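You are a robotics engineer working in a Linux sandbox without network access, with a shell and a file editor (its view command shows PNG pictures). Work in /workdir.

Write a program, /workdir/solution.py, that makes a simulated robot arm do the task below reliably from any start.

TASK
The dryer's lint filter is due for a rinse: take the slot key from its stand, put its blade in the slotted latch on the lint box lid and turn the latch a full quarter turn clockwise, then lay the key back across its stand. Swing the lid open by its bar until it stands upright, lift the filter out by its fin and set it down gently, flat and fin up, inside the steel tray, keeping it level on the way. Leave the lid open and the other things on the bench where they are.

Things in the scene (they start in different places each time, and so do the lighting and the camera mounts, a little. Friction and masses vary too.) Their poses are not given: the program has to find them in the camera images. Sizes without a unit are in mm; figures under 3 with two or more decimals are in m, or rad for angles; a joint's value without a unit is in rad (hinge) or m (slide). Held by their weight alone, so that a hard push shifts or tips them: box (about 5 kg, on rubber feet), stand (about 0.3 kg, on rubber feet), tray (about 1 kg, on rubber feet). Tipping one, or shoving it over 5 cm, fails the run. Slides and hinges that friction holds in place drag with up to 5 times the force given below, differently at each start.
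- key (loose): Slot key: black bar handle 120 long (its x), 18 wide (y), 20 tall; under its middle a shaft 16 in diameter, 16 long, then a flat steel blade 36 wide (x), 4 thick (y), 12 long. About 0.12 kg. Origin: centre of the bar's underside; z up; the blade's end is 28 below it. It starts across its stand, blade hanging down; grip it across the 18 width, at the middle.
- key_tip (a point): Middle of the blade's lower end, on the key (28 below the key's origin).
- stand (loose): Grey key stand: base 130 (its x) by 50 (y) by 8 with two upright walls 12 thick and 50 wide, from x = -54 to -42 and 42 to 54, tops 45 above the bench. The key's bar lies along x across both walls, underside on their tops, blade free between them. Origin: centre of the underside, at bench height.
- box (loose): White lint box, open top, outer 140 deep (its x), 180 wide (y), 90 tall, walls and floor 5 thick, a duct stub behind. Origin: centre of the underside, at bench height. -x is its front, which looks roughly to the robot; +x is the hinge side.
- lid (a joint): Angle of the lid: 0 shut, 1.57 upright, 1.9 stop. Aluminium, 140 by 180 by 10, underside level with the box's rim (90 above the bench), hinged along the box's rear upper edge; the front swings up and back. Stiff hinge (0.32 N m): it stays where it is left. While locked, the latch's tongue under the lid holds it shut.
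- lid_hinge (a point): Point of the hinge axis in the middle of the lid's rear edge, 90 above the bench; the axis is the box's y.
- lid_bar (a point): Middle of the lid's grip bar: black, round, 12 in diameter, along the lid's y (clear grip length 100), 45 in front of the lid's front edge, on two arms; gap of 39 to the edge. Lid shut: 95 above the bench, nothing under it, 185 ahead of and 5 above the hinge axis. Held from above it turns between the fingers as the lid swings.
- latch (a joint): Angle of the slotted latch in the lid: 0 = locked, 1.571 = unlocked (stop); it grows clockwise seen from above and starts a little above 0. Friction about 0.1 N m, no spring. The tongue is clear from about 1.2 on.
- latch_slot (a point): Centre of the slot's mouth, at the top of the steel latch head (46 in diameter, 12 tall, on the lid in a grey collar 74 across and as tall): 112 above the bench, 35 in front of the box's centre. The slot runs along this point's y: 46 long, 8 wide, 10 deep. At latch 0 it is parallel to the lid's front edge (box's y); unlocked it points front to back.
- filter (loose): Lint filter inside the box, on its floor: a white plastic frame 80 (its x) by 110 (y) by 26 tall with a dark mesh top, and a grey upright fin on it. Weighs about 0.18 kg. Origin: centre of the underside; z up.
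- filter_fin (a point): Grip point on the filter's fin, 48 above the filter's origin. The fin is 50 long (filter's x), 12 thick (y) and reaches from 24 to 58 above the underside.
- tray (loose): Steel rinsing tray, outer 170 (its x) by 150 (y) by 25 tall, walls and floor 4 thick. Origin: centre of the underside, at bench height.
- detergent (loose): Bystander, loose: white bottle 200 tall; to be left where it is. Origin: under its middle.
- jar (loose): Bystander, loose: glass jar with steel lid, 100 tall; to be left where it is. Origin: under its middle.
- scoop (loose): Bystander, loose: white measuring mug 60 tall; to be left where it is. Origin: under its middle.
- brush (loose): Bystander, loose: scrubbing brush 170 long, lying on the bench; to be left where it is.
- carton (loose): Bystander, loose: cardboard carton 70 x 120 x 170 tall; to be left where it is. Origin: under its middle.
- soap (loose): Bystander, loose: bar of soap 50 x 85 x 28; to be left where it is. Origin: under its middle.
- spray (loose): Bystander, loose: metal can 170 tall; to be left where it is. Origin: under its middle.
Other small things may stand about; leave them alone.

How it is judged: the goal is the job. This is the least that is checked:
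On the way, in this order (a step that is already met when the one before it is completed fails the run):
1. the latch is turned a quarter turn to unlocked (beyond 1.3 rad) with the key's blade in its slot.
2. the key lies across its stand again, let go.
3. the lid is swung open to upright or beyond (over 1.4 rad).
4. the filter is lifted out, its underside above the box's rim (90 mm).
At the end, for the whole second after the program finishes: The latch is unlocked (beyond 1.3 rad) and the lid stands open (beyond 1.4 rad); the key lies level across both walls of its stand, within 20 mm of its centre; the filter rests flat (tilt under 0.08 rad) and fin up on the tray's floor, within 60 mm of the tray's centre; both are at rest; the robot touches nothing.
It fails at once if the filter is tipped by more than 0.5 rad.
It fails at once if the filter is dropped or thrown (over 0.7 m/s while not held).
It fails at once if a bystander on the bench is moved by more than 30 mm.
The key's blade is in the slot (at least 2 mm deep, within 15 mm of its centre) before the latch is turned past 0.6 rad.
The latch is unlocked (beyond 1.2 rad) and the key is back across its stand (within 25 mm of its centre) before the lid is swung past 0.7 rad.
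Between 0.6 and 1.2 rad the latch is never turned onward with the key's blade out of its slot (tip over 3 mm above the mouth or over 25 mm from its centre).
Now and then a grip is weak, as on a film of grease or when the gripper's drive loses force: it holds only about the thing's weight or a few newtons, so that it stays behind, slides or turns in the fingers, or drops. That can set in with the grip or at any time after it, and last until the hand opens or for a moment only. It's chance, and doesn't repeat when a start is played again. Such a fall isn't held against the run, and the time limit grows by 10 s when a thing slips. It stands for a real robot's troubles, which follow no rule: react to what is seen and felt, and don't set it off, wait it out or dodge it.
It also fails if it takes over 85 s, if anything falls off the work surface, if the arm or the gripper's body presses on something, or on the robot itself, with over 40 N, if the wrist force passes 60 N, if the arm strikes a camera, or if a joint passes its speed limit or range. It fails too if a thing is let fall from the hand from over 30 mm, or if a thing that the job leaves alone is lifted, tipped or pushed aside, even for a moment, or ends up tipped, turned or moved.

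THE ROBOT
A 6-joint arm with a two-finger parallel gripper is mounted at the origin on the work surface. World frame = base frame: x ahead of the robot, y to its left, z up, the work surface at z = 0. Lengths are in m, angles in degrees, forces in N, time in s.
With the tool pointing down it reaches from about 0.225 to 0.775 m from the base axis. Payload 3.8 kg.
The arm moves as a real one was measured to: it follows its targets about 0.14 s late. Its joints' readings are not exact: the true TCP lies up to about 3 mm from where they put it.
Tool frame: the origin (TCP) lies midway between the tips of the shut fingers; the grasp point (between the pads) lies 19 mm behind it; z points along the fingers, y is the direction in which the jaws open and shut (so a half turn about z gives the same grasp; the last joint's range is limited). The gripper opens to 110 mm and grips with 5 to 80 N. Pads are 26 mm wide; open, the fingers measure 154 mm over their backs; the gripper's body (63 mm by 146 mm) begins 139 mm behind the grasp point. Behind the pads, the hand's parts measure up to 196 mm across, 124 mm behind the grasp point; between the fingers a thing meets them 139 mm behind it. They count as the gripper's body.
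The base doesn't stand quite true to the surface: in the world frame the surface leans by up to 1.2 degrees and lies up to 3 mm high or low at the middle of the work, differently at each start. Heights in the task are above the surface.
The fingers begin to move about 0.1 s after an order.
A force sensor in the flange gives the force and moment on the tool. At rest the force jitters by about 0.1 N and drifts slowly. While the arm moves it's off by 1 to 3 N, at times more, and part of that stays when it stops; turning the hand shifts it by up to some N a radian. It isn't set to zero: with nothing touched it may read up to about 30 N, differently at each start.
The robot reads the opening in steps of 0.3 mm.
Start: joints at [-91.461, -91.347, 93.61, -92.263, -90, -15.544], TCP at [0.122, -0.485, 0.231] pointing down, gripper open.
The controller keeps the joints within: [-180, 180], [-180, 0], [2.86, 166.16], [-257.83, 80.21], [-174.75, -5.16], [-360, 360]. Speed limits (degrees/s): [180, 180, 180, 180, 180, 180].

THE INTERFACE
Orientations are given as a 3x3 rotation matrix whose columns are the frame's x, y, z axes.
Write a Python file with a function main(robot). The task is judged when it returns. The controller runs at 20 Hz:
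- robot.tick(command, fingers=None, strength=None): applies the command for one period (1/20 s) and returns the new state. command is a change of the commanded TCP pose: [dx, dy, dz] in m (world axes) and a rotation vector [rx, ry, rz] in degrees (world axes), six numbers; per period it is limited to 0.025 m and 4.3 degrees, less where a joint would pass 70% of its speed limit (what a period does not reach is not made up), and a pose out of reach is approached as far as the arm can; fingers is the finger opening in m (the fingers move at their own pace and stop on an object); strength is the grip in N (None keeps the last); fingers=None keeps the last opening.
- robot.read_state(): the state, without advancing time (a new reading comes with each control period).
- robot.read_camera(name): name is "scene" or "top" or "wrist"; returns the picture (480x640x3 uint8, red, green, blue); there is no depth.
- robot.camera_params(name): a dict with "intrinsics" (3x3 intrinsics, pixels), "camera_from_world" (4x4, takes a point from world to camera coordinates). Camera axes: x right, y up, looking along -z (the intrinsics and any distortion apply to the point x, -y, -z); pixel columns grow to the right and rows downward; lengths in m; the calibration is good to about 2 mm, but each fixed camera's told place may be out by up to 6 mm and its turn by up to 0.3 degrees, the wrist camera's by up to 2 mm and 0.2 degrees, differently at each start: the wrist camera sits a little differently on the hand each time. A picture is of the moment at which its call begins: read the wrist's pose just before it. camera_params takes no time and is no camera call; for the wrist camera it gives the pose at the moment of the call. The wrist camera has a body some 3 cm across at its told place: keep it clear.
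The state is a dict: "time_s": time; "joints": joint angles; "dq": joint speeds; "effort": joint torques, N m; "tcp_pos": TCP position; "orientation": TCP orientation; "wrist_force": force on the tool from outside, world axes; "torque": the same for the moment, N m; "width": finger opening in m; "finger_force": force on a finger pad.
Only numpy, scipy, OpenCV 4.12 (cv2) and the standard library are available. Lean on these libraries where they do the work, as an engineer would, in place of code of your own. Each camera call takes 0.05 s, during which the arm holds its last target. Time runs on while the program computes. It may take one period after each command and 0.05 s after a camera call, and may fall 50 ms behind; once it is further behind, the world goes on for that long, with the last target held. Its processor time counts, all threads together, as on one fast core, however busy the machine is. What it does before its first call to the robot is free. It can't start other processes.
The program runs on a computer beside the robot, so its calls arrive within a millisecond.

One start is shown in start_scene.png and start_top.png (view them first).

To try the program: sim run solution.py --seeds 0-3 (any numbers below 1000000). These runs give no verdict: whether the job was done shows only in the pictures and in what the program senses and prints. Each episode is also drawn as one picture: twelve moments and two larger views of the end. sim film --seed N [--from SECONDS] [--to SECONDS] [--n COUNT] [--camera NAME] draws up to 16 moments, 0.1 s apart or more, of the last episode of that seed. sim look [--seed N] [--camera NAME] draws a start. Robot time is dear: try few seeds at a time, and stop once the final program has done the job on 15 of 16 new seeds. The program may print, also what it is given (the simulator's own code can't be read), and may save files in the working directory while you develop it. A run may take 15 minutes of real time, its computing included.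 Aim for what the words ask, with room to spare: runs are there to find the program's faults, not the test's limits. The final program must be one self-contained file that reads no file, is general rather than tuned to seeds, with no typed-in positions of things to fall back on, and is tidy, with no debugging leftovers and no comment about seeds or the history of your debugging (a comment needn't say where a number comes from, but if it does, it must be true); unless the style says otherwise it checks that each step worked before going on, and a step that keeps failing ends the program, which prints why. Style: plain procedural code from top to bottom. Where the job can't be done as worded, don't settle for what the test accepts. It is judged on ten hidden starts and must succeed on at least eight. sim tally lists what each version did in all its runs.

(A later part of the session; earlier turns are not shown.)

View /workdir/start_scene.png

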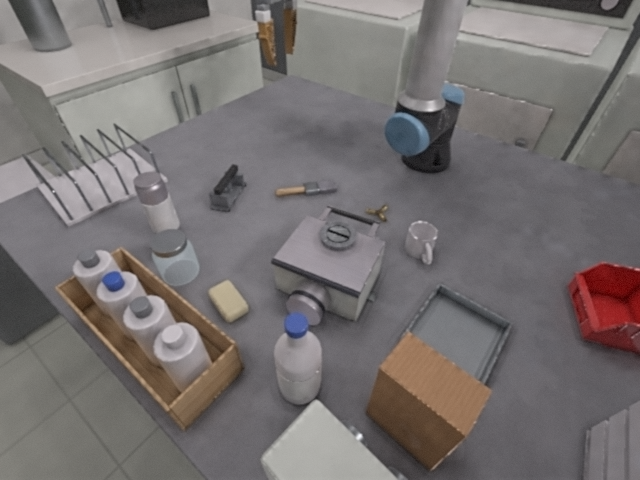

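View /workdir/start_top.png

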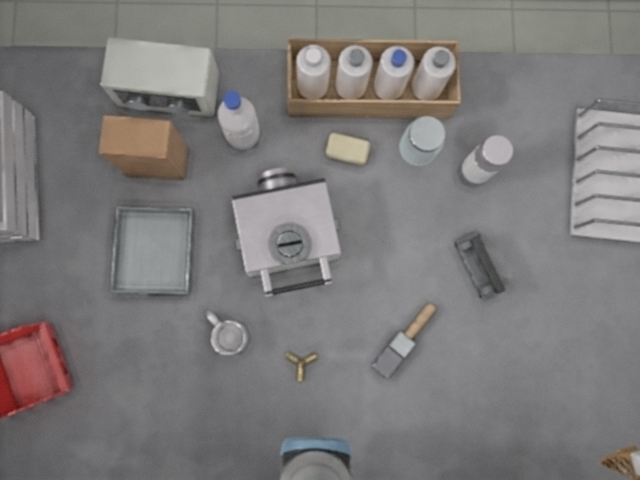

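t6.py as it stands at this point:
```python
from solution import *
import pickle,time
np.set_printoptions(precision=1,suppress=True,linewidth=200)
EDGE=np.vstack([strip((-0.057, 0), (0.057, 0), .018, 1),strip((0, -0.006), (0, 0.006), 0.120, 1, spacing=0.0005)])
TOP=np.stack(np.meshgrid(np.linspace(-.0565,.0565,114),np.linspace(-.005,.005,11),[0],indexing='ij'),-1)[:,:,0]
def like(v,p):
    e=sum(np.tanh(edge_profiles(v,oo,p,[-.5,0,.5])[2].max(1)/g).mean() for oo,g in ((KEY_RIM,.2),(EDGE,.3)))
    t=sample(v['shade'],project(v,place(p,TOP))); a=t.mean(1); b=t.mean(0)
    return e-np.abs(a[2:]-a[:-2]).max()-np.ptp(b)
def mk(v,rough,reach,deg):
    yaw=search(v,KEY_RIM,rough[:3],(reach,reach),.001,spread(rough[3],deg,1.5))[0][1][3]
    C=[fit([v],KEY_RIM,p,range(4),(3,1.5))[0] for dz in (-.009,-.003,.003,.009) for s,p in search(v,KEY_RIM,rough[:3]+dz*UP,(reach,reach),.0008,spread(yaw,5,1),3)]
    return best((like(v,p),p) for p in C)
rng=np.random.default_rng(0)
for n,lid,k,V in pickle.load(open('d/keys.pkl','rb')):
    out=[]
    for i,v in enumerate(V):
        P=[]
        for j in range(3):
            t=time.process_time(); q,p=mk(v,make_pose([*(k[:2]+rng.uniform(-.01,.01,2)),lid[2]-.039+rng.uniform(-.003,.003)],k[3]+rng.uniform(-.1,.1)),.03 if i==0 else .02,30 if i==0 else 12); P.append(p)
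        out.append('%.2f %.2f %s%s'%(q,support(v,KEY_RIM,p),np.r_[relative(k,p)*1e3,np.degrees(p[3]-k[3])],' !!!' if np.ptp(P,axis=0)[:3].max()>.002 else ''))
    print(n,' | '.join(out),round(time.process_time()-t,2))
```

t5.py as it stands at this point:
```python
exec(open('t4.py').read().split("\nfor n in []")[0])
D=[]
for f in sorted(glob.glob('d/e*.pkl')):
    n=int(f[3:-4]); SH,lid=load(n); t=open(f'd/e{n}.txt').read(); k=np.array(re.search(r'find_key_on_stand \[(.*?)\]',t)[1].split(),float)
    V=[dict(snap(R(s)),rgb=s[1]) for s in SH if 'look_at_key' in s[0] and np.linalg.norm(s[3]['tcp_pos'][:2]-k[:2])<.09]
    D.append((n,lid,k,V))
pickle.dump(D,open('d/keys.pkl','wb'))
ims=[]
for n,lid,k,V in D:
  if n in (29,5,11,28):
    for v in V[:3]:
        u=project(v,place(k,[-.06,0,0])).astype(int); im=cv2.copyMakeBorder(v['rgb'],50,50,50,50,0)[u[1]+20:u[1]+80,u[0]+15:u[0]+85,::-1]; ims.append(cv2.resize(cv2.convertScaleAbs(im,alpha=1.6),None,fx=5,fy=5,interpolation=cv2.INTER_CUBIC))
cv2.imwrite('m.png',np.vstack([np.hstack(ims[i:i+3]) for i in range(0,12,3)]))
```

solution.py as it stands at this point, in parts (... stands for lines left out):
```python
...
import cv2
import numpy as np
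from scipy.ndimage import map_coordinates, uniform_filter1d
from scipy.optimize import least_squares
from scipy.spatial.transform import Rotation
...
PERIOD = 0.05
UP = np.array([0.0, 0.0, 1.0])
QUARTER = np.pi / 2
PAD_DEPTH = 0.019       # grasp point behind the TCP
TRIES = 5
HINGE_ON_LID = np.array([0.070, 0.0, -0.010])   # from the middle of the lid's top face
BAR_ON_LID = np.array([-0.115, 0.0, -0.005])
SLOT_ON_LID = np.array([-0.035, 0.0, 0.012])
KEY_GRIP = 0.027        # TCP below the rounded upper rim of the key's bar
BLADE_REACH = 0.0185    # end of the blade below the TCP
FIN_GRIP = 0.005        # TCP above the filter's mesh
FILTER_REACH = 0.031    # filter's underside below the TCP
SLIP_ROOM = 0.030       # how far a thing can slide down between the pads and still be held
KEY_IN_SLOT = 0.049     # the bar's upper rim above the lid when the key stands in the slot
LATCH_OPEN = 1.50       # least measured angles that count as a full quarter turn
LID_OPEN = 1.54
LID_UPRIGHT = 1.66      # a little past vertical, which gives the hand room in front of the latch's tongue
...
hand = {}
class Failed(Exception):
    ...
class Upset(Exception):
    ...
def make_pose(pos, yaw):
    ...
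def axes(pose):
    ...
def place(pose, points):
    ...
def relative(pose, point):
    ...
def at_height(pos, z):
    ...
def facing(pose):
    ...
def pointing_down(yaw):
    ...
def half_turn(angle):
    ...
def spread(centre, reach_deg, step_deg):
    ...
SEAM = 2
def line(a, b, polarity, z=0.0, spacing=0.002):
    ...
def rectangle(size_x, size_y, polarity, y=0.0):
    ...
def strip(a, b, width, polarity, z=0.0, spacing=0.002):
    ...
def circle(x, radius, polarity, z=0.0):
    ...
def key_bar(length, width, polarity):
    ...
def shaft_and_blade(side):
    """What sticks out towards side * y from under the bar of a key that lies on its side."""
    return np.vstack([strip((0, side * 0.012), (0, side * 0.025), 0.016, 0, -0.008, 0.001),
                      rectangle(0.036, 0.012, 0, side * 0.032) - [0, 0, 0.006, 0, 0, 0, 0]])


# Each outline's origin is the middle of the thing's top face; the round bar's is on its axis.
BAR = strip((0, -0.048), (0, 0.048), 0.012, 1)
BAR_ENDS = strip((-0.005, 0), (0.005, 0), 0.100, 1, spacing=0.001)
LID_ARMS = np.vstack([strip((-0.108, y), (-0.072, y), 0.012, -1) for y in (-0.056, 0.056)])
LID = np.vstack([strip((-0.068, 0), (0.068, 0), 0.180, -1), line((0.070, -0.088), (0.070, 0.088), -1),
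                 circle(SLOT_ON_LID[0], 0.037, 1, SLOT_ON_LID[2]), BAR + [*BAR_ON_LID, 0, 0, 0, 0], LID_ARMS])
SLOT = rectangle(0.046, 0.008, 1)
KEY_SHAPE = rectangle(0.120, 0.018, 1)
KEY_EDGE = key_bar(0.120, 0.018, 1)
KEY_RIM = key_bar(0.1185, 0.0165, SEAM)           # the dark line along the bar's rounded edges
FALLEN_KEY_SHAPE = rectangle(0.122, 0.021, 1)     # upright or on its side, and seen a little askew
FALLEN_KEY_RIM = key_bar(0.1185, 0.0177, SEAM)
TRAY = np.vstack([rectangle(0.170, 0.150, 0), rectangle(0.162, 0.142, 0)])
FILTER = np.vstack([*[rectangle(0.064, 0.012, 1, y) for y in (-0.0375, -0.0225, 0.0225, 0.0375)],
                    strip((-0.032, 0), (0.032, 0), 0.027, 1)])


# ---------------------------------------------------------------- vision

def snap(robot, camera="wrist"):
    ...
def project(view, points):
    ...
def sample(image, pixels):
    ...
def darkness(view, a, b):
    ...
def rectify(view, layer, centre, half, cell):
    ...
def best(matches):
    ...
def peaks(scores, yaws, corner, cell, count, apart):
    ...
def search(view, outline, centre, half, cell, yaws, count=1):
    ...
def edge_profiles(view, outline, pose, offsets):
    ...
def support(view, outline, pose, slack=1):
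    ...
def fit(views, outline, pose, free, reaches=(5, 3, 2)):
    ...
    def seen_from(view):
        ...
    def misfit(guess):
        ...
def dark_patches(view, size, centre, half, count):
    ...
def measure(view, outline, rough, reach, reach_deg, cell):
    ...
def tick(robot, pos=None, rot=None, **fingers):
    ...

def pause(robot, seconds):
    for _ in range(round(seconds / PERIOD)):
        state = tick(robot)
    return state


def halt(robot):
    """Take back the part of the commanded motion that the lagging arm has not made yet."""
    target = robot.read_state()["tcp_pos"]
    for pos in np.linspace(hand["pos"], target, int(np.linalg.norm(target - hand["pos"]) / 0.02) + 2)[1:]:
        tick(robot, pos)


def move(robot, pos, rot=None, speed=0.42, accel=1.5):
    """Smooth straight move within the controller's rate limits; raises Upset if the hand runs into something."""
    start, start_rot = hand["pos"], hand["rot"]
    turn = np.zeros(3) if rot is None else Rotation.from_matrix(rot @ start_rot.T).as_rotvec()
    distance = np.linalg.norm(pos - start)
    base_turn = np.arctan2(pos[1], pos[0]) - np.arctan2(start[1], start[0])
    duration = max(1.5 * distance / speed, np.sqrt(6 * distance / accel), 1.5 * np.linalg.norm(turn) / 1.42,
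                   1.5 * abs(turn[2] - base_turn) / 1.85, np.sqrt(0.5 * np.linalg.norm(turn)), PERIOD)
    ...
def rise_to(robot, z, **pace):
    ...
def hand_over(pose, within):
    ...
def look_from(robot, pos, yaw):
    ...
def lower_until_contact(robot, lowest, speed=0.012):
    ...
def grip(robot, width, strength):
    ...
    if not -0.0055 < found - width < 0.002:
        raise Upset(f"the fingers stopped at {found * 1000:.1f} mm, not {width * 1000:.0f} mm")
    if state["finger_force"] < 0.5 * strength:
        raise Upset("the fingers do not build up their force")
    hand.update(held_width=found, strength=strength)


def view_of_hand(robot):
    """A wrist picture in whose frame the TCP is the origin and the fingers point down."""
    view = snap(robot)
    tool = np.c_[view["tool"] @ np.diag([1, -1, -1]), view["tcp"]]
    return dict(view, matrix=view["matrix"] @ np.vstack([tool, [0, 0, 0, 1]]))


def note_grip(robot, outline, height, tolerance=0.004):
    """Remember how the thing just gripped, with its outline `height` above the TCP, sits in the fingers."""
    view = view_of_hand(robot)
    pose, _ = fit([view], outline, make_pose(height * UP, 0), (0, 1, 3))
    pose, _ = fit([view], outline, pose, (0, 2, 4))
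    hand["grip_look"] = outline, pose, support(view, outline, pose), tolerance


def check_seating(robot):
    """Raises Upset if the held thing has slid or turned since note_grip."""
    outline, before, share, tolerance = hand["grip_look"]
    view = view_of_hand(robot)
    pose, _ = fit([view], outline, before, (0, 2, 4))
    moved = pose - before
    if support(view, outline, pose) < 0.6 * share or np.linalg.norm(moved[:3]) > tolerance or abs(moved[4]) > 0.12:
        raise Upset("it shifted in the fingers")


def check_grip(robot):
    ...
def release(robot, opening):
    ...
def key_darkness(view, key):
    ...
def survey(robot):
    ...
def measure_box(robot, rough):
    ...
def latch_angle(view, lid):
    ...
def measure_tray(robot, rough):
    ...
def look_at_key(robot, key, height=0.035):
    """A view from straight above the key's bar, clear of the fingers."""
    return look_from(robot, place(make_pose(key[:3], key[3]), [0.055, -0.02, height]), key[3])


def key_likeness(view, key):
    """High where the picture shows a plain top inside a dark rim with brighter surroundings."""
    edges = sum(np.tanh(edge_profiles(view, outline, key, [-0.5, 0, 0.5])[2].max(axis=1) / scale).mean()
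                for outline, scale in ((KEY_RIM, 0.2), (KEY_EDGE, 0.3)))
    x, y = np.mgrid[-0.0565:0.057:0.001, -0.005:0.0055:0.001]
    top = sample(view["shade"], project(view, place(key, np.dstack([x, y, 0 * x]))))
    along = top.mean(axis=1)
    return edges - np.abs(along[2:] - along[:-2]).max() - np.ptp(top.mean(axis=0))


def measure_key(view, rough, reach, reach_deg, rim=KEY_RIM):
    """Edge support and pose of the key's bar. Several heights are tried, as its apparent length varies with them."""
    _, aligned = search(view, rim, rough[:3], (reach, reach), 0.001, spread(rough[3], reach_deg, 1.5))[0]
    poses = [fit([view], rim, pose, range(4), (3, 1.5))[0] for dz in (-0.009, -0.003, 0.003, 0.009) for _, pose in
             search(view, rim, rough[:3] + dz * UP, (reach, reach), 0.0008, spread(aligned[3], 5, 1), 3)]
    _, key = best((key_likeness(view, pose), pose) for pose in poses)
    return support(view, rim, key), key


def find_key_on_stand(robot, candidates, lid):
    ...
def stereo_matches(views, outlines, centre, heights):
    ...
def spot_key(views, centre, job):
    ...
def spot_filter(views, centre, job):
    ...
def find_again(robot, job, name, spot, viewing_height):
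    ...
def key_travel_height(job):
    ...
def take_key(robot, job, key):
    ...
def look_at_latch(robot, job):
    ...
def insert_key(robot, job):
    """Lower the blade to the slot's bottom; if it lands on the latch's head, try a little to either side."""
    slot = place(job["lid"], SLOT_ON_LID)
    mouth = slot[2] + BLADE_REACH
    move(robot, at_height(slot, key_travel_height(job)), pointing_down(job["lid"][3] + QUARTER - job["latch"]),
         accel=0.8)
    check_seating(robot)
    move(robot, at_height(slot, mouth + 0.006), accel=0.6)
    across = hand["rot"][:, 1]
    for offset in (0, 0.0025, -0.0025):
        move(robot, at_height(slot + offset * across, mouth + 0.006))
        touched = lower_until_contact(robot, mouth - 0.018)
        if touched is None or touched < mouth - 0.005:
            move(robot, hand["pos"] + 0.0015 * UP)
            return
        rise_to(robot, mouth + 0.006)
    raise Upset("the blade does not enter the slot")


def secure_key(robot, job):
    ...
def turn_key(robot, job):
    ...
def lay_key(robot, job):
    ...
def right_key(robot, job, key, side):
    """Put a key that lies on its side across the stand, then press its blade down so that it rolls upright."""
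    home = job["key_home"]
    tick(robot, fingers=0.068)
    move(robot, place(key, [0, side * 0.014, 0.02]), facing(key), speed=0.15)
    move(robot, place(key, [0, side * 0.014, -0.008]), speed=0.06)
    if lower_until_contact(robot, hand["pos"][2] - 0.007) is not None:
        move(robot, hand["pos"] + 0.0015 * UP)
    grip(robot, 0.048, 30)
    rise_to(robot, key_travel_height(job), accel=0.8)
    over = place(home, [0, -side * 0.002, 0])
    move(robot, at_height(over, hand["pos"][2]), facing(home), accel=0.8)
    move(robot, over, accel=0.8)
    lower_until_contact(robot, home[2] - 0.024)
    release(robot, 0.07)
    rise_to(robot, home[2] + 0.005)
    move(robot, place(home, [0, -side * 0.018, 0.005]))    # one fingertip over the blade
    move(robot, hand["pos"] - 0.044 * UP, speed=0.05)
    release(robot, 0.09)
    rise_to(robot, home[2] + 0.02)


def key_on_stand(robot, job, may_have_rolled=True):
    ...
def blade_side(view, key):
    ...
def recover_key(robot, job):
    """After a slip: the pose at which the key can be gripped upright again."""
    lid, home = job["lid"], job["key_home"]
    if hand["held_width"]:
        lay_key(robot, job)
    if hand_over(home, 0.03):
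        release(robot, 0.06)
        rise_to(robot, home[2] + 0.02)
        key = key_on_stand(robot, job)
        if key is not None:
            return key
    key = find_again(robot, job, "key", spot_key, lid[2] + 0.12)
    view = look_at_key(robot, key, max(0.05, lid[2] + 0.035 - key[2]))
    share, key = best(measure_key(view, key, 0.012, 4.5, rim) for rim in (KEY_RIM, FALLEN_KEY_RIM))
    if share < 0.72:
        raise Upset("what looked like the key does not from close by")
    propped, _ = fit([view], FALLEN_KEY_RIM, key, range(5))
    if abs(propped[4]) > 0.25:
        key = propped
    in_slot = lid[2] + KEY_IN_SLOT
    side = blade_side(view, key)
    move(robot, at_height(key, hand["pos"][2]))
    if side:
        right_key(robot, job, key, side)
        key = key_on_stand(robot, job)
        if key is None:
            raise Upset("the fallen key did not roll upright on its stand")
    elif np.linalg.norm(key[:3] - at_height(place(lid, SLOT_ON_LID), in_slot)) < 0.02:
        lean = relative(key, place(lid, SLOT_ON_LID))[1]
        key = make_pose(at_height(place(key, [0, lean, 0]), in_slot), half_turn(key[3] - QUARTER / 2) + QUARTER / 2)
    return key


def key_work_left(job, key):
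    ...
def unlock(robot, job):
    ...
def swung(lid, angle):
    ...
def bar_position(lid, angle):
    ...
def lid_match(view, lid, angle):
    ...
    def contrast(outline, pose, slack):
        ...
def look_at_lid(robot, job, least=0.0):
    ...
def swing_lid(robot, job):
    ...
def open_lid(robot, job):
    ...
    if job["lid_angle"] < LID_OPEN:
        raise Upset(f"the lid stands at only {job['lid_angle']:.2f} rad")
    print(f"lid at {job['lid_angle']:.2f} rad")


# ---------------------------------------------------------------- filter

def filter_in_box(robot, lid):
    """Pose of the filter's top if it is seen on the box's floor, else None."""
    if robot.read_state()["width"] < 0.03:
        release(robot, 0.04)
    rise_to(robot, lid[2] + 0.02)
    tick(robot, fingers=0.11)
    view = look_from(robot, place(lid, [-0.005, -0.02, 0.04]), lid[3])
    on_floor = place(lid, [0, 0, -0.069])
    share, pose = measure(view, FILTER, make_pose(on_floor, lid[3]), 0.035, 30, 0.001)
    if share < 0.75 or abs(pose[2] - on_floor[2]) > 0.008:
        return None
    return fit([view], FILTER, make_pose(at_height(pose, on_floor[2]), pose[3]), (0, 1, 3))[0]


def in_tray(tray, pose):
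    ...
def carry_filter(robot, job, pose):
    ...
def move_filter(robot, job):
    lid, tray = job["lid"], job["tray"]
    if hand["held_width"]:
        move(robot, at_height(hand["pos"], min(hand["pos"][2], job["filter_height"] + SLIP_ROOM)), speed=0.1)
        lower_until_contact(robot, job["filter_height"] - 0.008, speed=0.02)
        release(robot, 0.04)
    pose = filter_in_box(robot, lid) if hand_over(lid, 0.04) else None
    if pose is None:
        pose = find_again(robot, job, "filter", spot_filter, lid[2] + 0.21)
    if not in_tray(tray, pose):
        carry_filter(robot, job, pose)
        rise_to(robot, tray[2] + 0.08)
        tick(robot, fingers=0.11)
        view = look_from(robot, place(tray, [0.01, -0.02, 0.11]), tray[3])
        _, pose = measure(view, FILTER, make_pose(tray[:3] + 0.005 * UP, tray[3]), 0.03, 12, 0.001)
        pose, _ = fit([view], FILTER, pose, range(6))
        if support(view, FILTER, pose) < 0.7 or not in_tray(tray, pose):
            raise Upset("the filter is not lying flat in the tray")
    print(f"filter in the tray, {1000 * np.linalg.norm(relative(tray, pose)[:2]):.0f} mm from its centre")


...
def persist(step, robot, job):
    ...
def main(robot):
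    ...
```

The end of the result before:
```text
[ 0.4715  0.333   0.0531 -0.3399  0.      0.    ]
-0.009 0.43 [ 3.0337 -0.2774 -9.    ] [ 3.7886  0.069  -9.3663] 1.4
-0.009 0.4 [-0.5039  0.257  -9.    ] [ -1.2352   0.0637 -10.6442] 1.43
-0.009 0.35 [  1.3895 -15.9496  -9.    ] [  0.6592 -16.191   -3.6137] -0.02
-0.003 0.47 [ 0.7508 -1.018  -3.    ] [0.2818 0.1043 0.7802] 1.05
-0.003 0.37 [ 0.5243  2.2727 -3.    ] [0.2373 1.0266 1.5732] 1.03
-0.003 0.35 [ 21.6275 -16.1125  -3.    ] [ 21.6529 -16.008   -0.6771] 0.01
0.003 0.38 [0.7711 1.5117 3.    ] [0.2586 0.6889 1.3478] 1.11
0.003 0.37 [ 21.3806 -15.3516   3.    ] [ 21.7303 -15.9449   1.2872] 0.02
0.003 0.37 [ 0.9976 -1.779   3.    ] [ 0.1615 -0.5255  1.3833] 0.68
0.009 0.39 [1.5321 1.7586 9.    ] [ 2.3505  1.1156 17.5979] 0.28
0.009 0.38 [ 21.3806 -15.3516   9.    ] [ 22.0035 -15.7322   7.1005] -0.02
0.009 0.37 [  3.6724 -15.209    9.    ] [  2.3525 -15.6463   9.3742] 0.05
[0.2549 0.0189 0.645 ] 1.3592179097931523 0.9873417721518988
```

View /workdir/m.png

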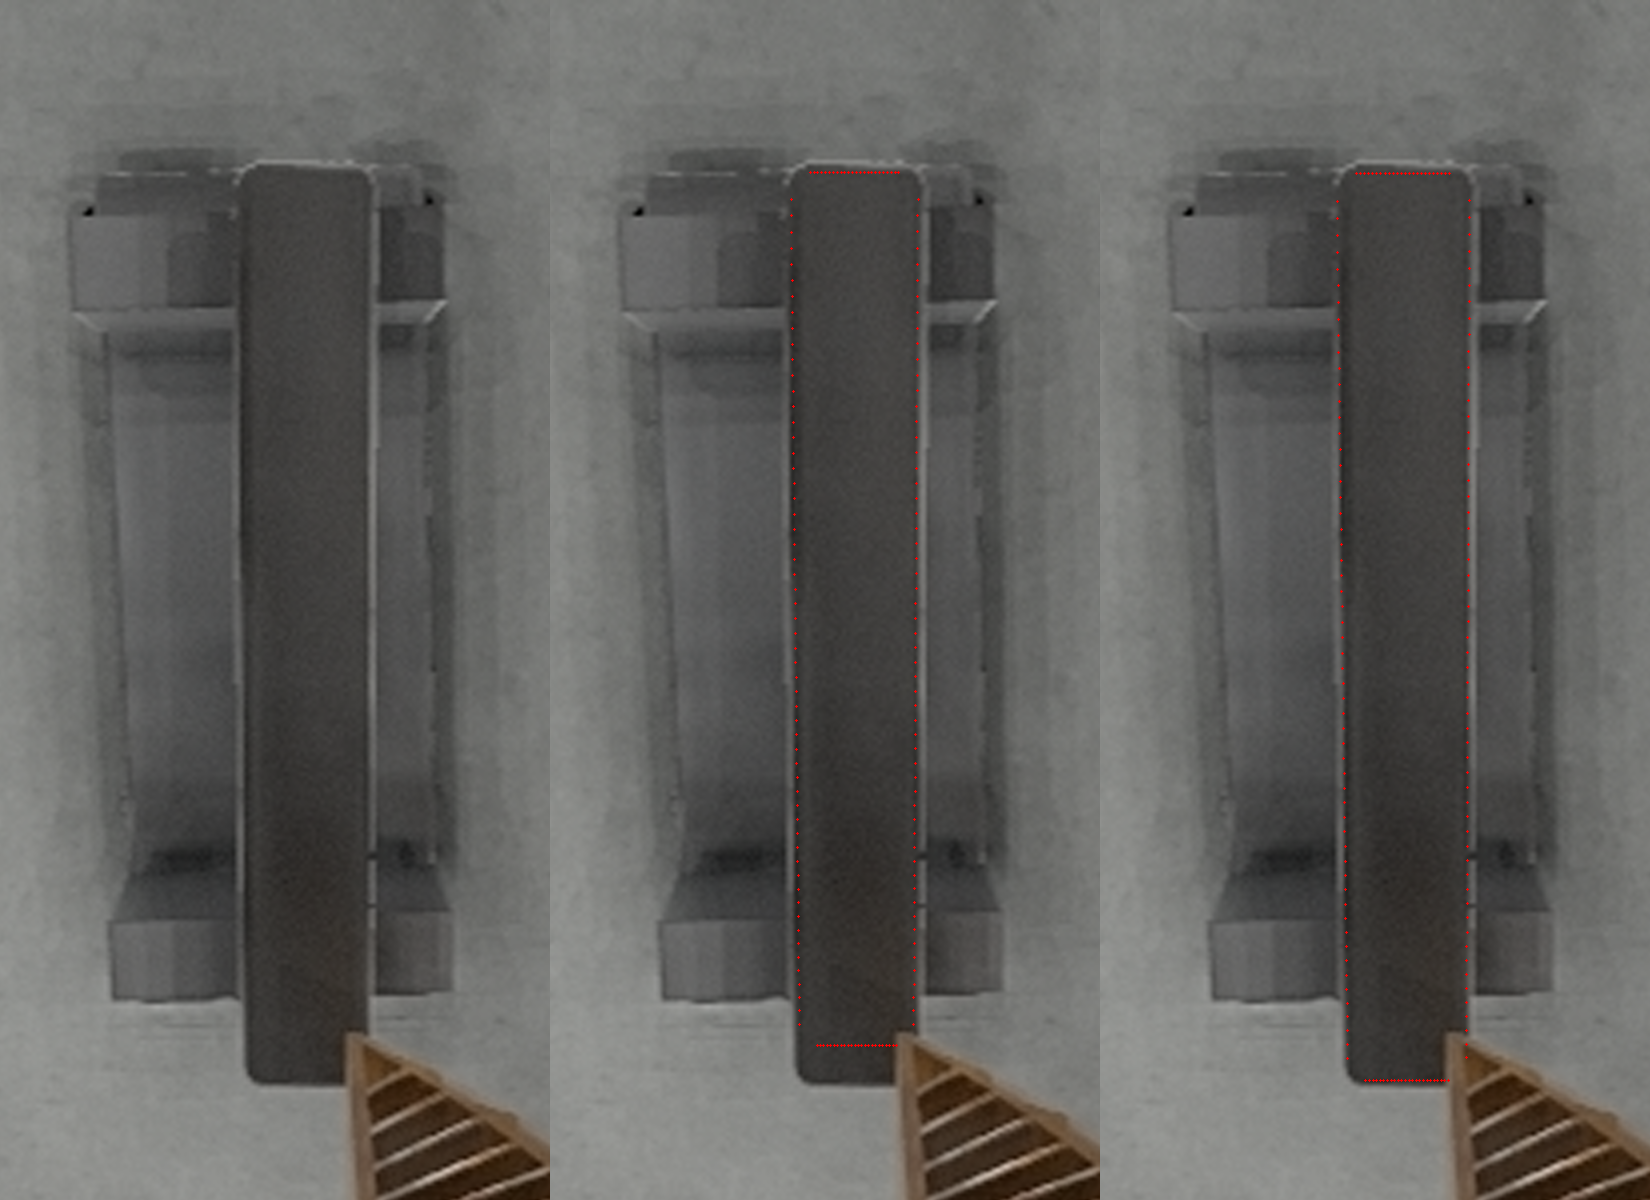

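```bash
cd /workdir; python3 - <<'E'
s=open('c_task.py').read()
s=s.replace('''clear of the fingers."""
''','''clear of the fingers."""
    tick(robot, fingers=0.085)
''')
a=s.index('    """High where the picture'); b=s.index("def measure_key")
s=s[:a]+'''    """High where the picture shows a plain top with a dark rim and brighter surroundings on all four sides."""
    edges = sum(np.tanh(edge_profiles(view, outline, key, [-0.5, 0, 0.5])[2].max(axis=1) / scale)
                for outline, scale in ((KEY_RIM, 0.2), (KEY_EDGE, 0.3)))
    weakest = min(edges[KEY_RIM[:, column] * sign > 0.5].mean() for column in (3, 4) for sign in (-1, 1))
    x, y = np.mgrid[-0.0565:0.057:0.001, -0.005:0.0055:0.001]
    top = sample(view["shade"], project(view, place(key, np.dstack([x, y, 0 * x]))))
    along = np.median(top, axis=1)
    return edges.mean() + 0.5 * weakest - np.abs(along[2:] - along[:-2]).max() - np.ptp(top.mean(axis=0))


'''+s[b:]
s=s.replace("range(4), (3, 1.5))[0] for dz in (-0.009, -0.003, 0.003, 0.009) for _, pose in\n","range(4), (3, 3, 1.5))[0]\n             for dz in (-0.009, -0.003, 0.003, 0.009) for _, pose in\n")
s=s.replace("hand_over(home, 0.03)","hand_over(home, 0.08)")
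s=s.replace('''            move(robot, hand["pos"] + 0.0015 * UP)
            return''','''            move(robot, hand["pos"] + 0.0007 * UP)
            return''')
s=s.replace('''    if lower_until_contact(robot, hand["pos"][2] - 0.007) is not None:
        move(robot, hand["pos"] + 0.0015 * UP)
''','''    lower_until_contact(robot, hand["pos"][2] - 0.010)
''')
open('c_task.py','w').write(s)
s=open('b_mot.py').read()
a=s.index("def halt"); b=s.index("def move(")
s=s[:a]+'''def halt(robot):
    """Take back the motion that the lagging arm has not made yet, and a little more to relieve any contact."""
    ahead = hand["pos"] - robot.read_state()["tcp_pos"]
    lag = np.linalg.norm(ahead) + 1e-9
    for pos in np.linspace(hand["pos"], hand["pos"] - ahead * (1 + 0.0007 / lag), int(lag / 0.02) + 2)[1:]:
        tick(robot, pos)
    pause(robot, 0.2)


'''+s[b:]
s=s.replace('''    pose, _ = fit([view], outline, make_pose(height * UP, 0), (0, 1, 3))
    pose, _ = fit([view], outline, pose, (0, 2, 4))
''','''    pose, _ = fit([view], outline, make_pose(height * UP, 0), (0, 1), (3, 2))
''')
a=s.index("    moved = pose - before"); b=s.index('        raise Upset("it shifted')
s=s[:a]+'''    moved = np.linalg.norm(pose[:3] - before[:3]) > tolerance or abs(pose[4]) > 0.12
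    as_before = support(view, outline, before)
    if as_before < 0.6 * share or (moved and as_before < support(view, outline, pose) - 0.05):
'''+s[b:]
open('b_mot.py','w').write(s)
E
cat a_head.py b_mot.py c_task.py > solution.py; awk 'length>120' solution.py; python3 t5.py
cat > t6.py <<'E'
exec(open('t4.py').read().split("\nfor n in []")[0])
np.set_printoptions(precision=1)
rng=np.random.default_rng(0)
for n,lid,k,V in pickle.load(open('d/keys.pkl','rb')):
    out=[]
    for i,v in enumerate(V):
        P=[]
        for j in range(4):
            q,p=measure_key(v,make_pose([*(k[:2]+rng.uniform(-.01,.01,2)),lid[2]-.039+rng.uniform(-.003,.003)],k[3]+rng.uniform(-.1,.1)),.03 if i==0 else .022,30 if i==0 else 12); P.append(p)
        out.append('%.2f %s%s'%(q,relative(k,p)*1e3,' !%.0f'%(1e3*np.ptp(P,axis=0)[:3].max()) if np.ptp(P,axis=0)[:3].max()>.002 else ''))
    print(n,' | '.join(out))
    SH,lid=load(n); o=[]; key=True
    for s in SH:
        if 'filter_in_box' in s[0]: key=False
        if 'note_grip' in s[0]:
            note_grip(R(s),*((KEY_RIM,KEY_GRIP) if key else (FILTER,-.002,.008))); o.append('[%s %.2f]'%('K' if key else 'F',hand['grip_look'][2]))
        elif 'view_of_hand' in s[0]:
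            a='%.2f'%support(view_of_hand(R(s)),*hand['grip_look'][:2])
            try: check_seating(R(s))
            except Upset: a+='!!'
            o.append(a)
    if o: print('      ',*o)
E
python3 t6.py
```

```text
10 0.94 [-0.2 -0.8 -2. ] | 1.00 [0.1 0.3 0.1] | 1.00 [ 0.2 -0.3 -0.5]
109 1.00 [ 0.7 -0.2 -1.3] | 1.00 [-0.1 -0.   0.4] | 1.00 [0.2 0.2 0.1]
       [K 0.92] 0.90 0.95 0.96 0.96 0.95 0.95 0.94 [F 0.99] 0.97
11 0.85 [ 1.5  0.4 -3.2] | 1.00 [-0.2 -0.2 -0.2] | 0.99 [ 0.2  0.1 -0.1]
112 0.85 [ 1.3  0.2 -2.7] | 0.99 [ 0.  -0.   0.1] | 0.99 [0.3 0.1 0.7] !12 | 1.00 [0.4 0.  0.2] | 1.00 [ 0.5  0.1 -0.8] | 0.99 [ 0.4  0.  -0.3] | 1.00 [ 0.2  0.1 -0.9]
       [K 0.98] 0.93 0.96 0.98 0.98 0.96 0.96 0.94
2 0.91 [ 0.4 -0.4 -1.4] | 1.00 [-0.2  0.2  0.1] | 0.99 [-0.1 -0.3  0.2]
20 0.98 [ 1.  -0.6 -2.6] | 0.99 [-0.2  0.3  0.2] | 1.00 [-0.1 -0.1  0.1] | 1.00 [ 0.3 -0.2  0.2]
21 1.00 [ 0.4  0.1 -1.5] | 1.00 [-0.4 -0.1  0.8] | 1.00 [0.4 0.2 0.1]
22 0.99 [ 0.1 -0.7 -1.8] | 1.00 [-0.1  0.3  0.5] | 1.00 [ 0.3 -0.1  0.3]
23 0.99 [ 0.4 -0.6 -2.1] | 1.00 [-0.3  0.2  0.3] | 1.00 [-0.1  0.   0.3]
24 0.99 [ 0.3 -0.9 -3.4] | 1.00 [-0.1  0.4  0.1] | 1.00 [-0.4 -3.   0.1] | 1.00 [ 0.4 -0.3 -0.4]
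25 0.96 [-0.2 -0.9 -2.6] | 1.00 [0.1 0.4 0.2] | 1.00 [ 0.3 -0.2  0.5]
       [K 1.00] 1.00 1.00 1.00 1.00 [F 0.98] 0.97
26 0.99 [ 1.1 -0.1 -1. ] | 1.00 [-0.3  0.1  0.4] | 1.00 [ 1.1 -3.4  0.7] | 1.00 [0.2 0.2 1.3]
       [K 1.00] 1.00 1.00 0.16!! [K 1.00] 1.00 1.00 1.00 1.00 1.00 [F 0.98] 0.98
27 0.98 [ 0.3 -0.5 -2.6] | 0.99 [-0.   0.1  0.3] | 0.99 [ 0.4 -0.6  0.2]
       [K 0.96] 0.96 1.00 0.96 0.96 [F 0.96] 0.98 [F 0.85]
28 0.85 [-0.5 -0.3 -1.5] | 0.98 [0.2 0.2 0.1] | 0.99 [ 0.4 -0.2  0.3] | 0.96 [-0.1 -0.2 -0.2]
       [K 0.98] 0.98 0.78!! 0.63!! [K 0.90] 0.90 0.94 0.94 0.90 [F 0.98] 0.98
29 0.84 [ 0.2 -0.8 -2.1] | 0.96 [-0.   0.1  0.1] | 0.97 [ 0.4 -0.1  0.4]
       [K 0.99] 0.99 1.00 0.99 0.99 0.99 1.00 0.98 [F 1.00] 1.00
3 0.93 [ 0.5 -0.9 -2.1] | 0.98 [-0.1  0.2  0.2] | 0.98 [ 0.1 -0.2  0.1]
30 0.99 [ 0.6 -0.2 -0.4] | 0.99 [-0.3  0.   0.9] | 1.00 [-0.5  0.2  0.8] | 0.99 [ 0.1  0.4 -0.6] | 1.00 [0.3 0.6 0.3]
       [K 0.98] 0.97 0.97 0.99 0.97 [K 0.98] 0.98 0.99 0.99 0.96 0.99 0.99 0.98 [F 0.99] 0.97
31 0.91 [ 0.4 -0.4 -3.2] | 0.96 [-0.  -0.   0.2] | 0.99 [ 0.3 -0.3  0.2]
       [K 0.96] 0.96 0.96 0.96 0.98 0.95 0.95 0.96 [F 0.97] 0.99
32 1.00 [ 0.9 -0.6 -0.1] | 1.00 [ 0.4  0.  -0.9] | 1.00 [0.3 0.3 0.7]
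       [K 0.99] 0.99 0.96 1.00 0.99 0.98 0.99 0.99 [F 0.99] 0.99
4 0.92 [ 0.6 -0.8 -3.8] | 0.99 [-0.2  0.1  0.2] | 0.97 [ 0.  -0.1  0.3]
5 1.00 [-0.  -1.  -2.2] | 1.00 [ 0.2  0.2 -0.5] | 1.00 [ 0.3 -0.3 -0.7]
6 0.99 [ 0.9 -0.3 -2.6] | 1.00 [-0.3  0.1  0.6] | 1.00 [ 1.3  0.1 -3.5]
7 0.93 [-0.  -0.5 -1.2] | 0.98 [-0.1  0.2  0.3] | 1.00 [ 0.2 -0.7  0.1]
8 0.94 [ 1.  -0.  -2.7] | 1.00 [-0.3 -0.1  0.6] | 1.00 [ 0.1 -0.1  0.4]
9 0.99 [ 0.4 -0.3 -2.6] | 0.99 [-0.2  0.3  0.2] | 0.98 [ 0.3 -0.1 -0.3]
```

```bash
cd /workdir; sed -i 's/rectangle(0.064, 0.012, 1, y) for y in (-0.0375, -0.0225, 0.0225, 0.0375)/rectangle(0.0645, 0.012, 1, y) for y in (-0.0379, -0.0227, 0.0227, 0.0379)/; s/(0.032, 0), 0.027, 1)/(0.032, 0), 0.0272, 1)/' a_head.py; cat a_head.py b_mot.py c_task.py > solution.py
sed -i 's/FILTER,-.002/FILTER,-FIN_GRIP/; s/enumerate(V)/enumerate([])/' t6.py; python3 t6.py | grep -o "\[F.*" | tr '\n' ' '; echo; awk 'length>120' solution.py
sim run solution.py --seeds 200-207 > final.txt; grep -v -E "printed|drawn" final.txt | sed 's/peaks (.*limit)//'
```

```text
[F 0.99] 0.98 [F 0.98] 0.98 [F 0.98] 0.98 [F 0.97] 0.98 [F 0.97] [F 0.98] 0.98 [F 0.99] 1.00 [F 1.00] 0.97 [F 0.97] 0.99 [F 0.99] 0.99 
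seed 200: ran (58.63 s, 2.48 s of it while the program computed)
  : {'wrist_N': 13.25, 'joint_speed': 0.59}
    latch at 1.59 rad, key back on its stand
    lid at 1.66 rad
    filter in the tray, 1 mm from its centre
seed 201: ran (57.88 s, 2.58 s of it while the program computed)
  : {'wrist_N': 11.88, 'joint_speed': 0.59}
    latch at 1.59 rad, key back on its stand
    lid at 1.65 rad
    filter in the tray, 1 mm from its centre
seed 202: ran (57.87 s, 2.52 s of it while the program computed)
  : {'wrist_N': 13.04, 'joint_speed': 0.43}
    latch at 1.58 rad, key back on its stand
    lid at 1.66 rad
    filter in the tray, 1 mm from its centre
seed 203: ran (58.33 s, 2.53 s of it while the program computed)
  : {'wrist_N': 11.75, 'joint_speed': 0.59}
    latch at 1.58 rad, key back on its stand
    lid at 1.63 rad
    filter in the tray, 1 mm from its centre
seed 204: ran (58.18 s, 2.48 s of it while the program computed)
  : {'wrist_N': 13.28, 'joint_speed': 0.57}
    latch at 1.58 rad, key back on its stand
    lid at 1.63 rad
    filter in the tray, 1 mm from its centre
seed 205: ran (58.3 s, 2.5 s of it while the program computed)
  : {'wrist_N': 12.06, 'joint_speed': 0.58}
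    latch at 1.58 rad, key back on its stand
    lid at 1.63 rad
    filter in the tray, 1 mm from its centre
seed 206: ran (56.95 s, 2.5 s of it while the program computed)
  : {'wrist_N': 12.59, 'joint_speed': 0.43}
    latch at 1.58 rad, key back on its stand
    lid at 1.65 rad
    filter in the tray, 1 mm from its centre
seed 207: ran (59.78 s, 2.48 s of it while the program computed)
  : {'wrist_N': 14.87, 'joint_speed': 0.43}
    latch at 1.58 rad, key back on its stand
    lid at 1.64 rad
    filter in the tray, 1 mm from its centre
8 run
```

```bash
cd /workdir; sim run solution.py --seeds 208-215 > final2.txt; grep -v -E "printed|drawn" final2.txt | sed 's/peaks (.*limit)//'; python3 - <<'E'
import re,cv2,numpy as np
F=re.findall(r'picture: (\S+)',open('final.txt').read()+open('final2.txt').read()); im=[cv2.resize(cv2.imread(f)[675:],None,fx=.55,fy=.55,interpolation=cv2.INTER_AREA) for f in F]; print(len(im)); im+=[im[0]*0]*3
cv2.imwrite('m.png',np.vstack([np.hstack(im[i:i+3]) for i in range(0,len(F),3)]))
E
sim tally | tail -8; grep -n -i -E "seed|debug|open\(|pickle" solution.py
```

View /workdir/m.png

```text
seed 208: ran (62.07 s, 2.62 s of it while the program computed)
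  : {'wrist_N': 13.46, 'joint_speed': 0.43}
    latch at 1.58 rad, key back on its stand
    lid at 1.65 rad
    move_filter, at 47.2 s: the fingers do not build up their force
    filter in the tray, 0 mm from its centre
seed 209: ran (58.55 s, 2.6 s of it while the program computed)
  : {'wrist_N': 11.99, 'joint_speed': 0.44}
    latch at 1.57 rad, key back on its stand
    lid at 1.63 rad
    filter in the tray, 1 mm from its centre
seed 210: ran (58.21 s, 2.61 s of it while the program computed)
  : {'wrist_N': 13.74, 'joint_speed': 0.43}
    latch at 1.57 rad, key back on its stand
    lid at 1.65 rad
    filter in the tray, 1 mm from its centre
seed 211: ran (58.52 s, 2.52 s of it while the program computed)
  : {'wrist_N': 13.21, 'joint_speed': 0.6}
    latch at 1.58 rad, key back on its stand
    lid at 1.63 rad
    filter in the tray, 1 mm from its centre
seed 212: ran (7.47 s, 1.22 s of it while the program computed)
  : {'wrist_N': 0.99, 'joint_speed': 0.43}
    stopped: cannot find the lint box
seed 213: ran (59.16 s, 2.46 s of it while the program computed)
  : {'wrist_N': 12.21, 'joint_speed': 0.58}
    latch at 1.58 rad, key back on its stand
    lid at 1.65 rad
    filter in the tray, 1 mm from its centre
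seed 214: ran (59.71 s, 2.56 s of it while the program computed)
  : {'wrist_N': 13.85, 'joint_speed': 0.43}
    latch at 1.57 rad, key back on its stand
    lid at 1.65 rad
    filter in the tray, 1 mm from its centre
seed 215: ran (58.45 s, 2.45 s of it while the program computed)
  : {'wrist_N': 12.92, 'joint_speed': 0.6}
    latch at 1.58 rad, key back on its stand
    lid at 1.65 rad
    filter in the tray, 1 mm from its centre
8 run
16
version 20, dev.py: 1 runs, on seeds 27; peak wrist force 14 N, highest fall 82 mm, largest shift of a thing to be left alone 0 mm
version 21, dev.py: 1 runs, on seeds 28; peak wrist force 14 N, highest fall 15 mm, largest shift of a thing to be left alone 0 mm
version 22, dev.py: 1 runs, on seeds 26; peak wrist force 12 N, highest fall 12 mm, largest shift of a thing to be left alone 0 mm
version 23, dev.py: 1 runs, on seeds 29; peak wrist force 11 N, highest fall 77 mm, largest shift of a thing to be left alone 0 mm
version 24, dev.py: 4 runs, on seeds 29-32; peak wrist force 14 N, highest fall 0 mm, largest shift of a thing to be left alone 0 mm
version 25, solution.py: 16 runs, on seeds 100-115; peak wrist force 15 N, highest fall 8 mm, largest shift of a thing to be left alone 0 mm
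version 26, dev.py: 2 runs, on seeds 109,112; peak wrist force 14 N, highest fall 0 mm, largest shift of a thing to be left alone 0 mm
version 27, solution.py as it stands: 16 runs, on seeds 200-215; peak wrist force 15 N, highest fall 0 mm, largest shift of a thing to be left alone 0 mm
```

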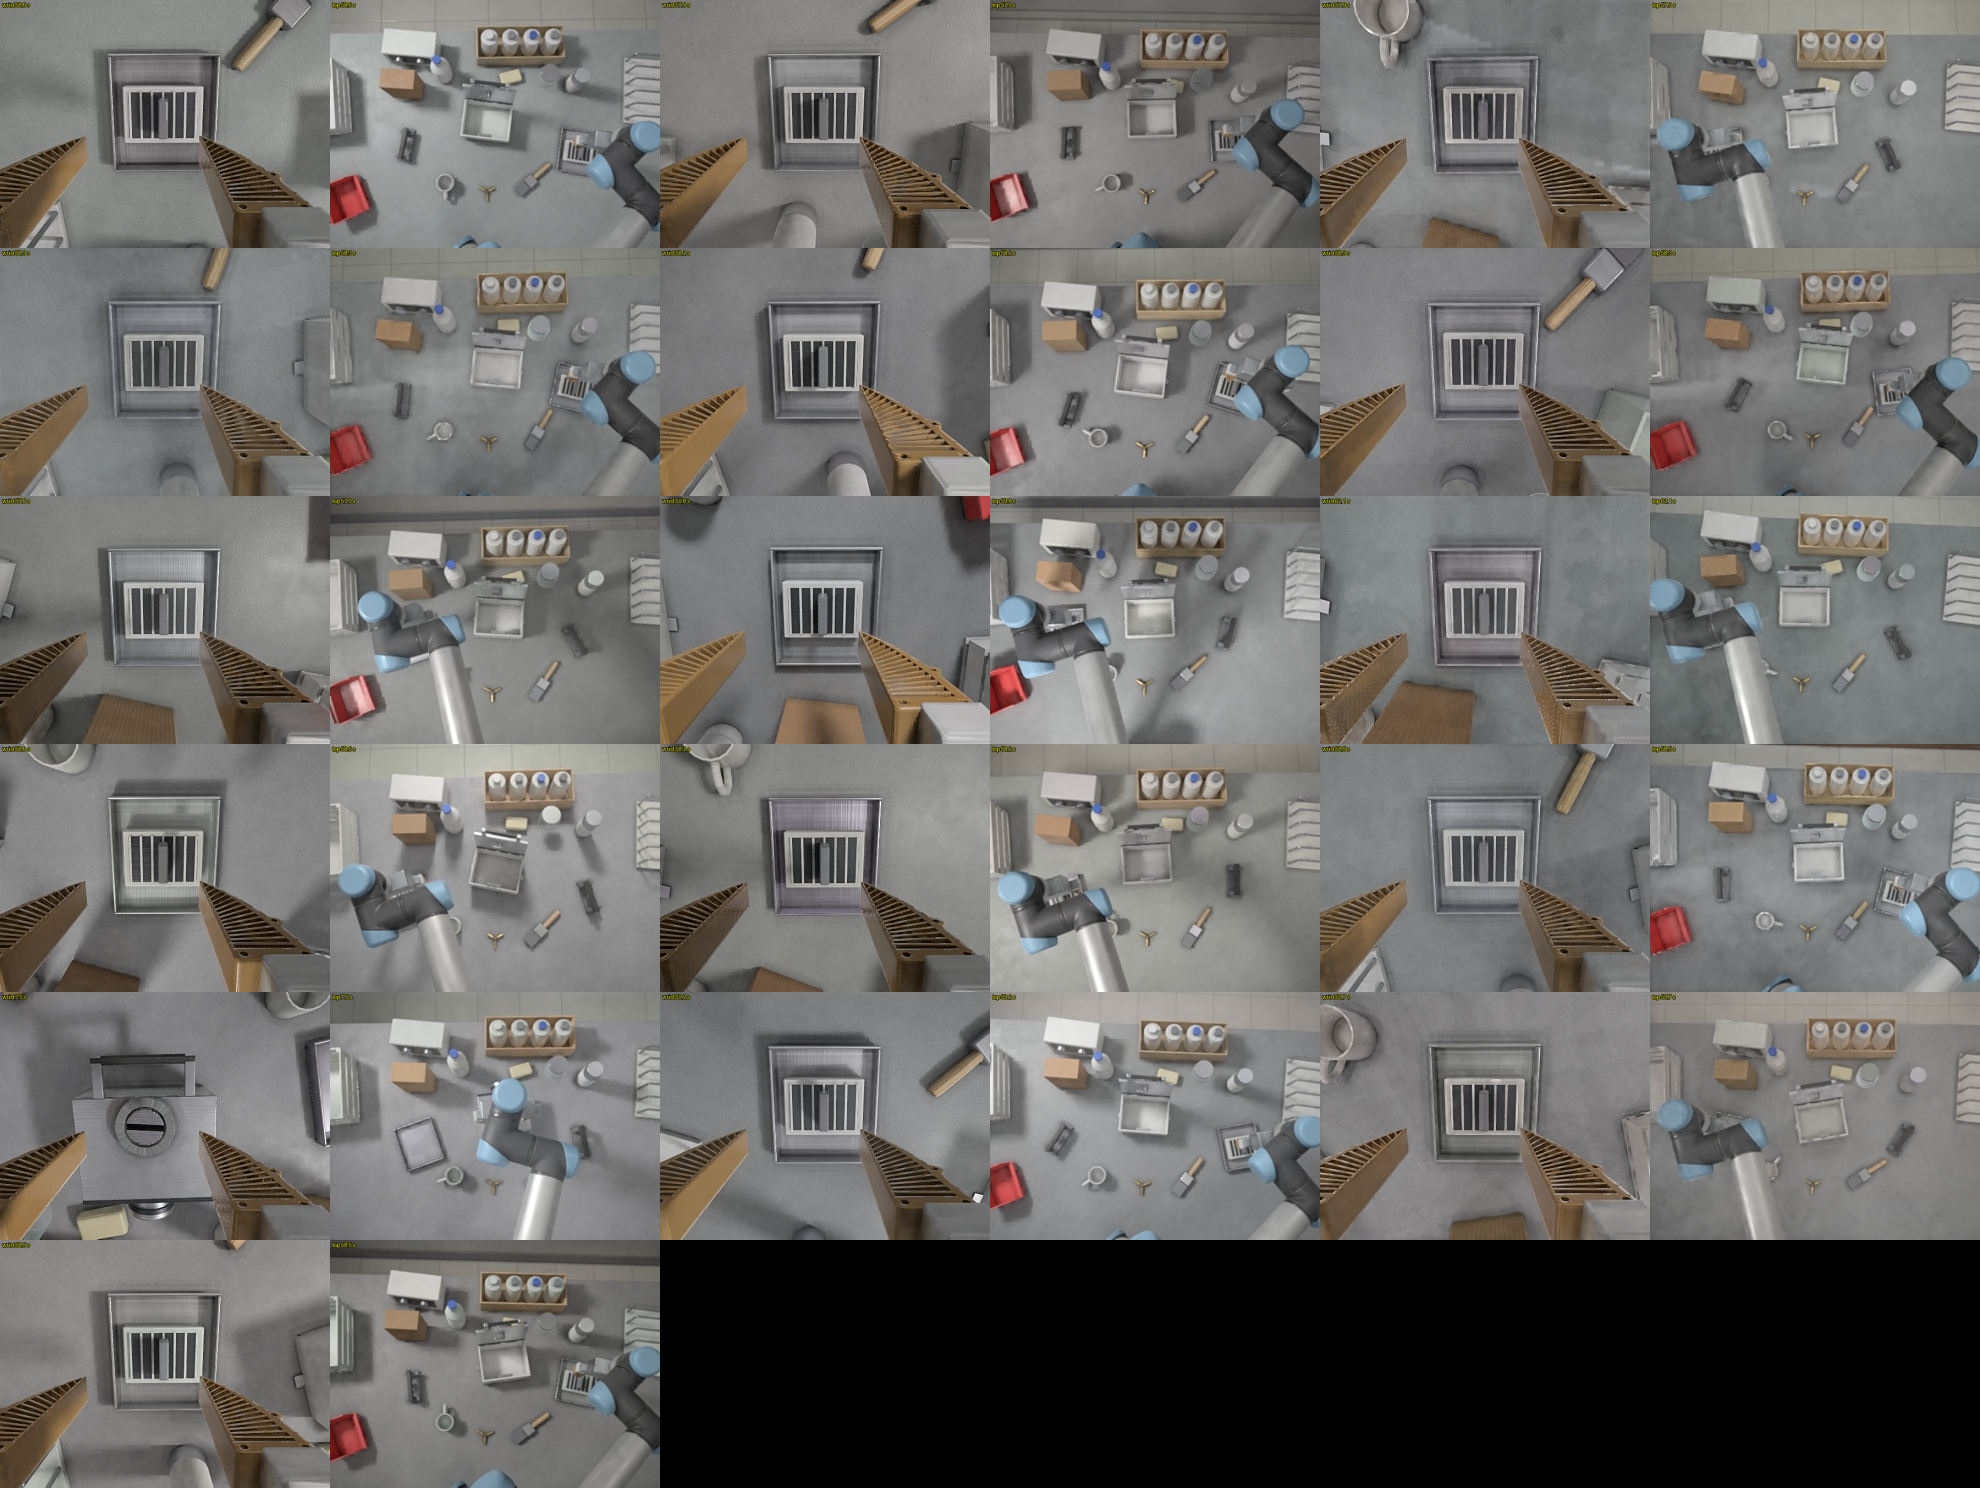

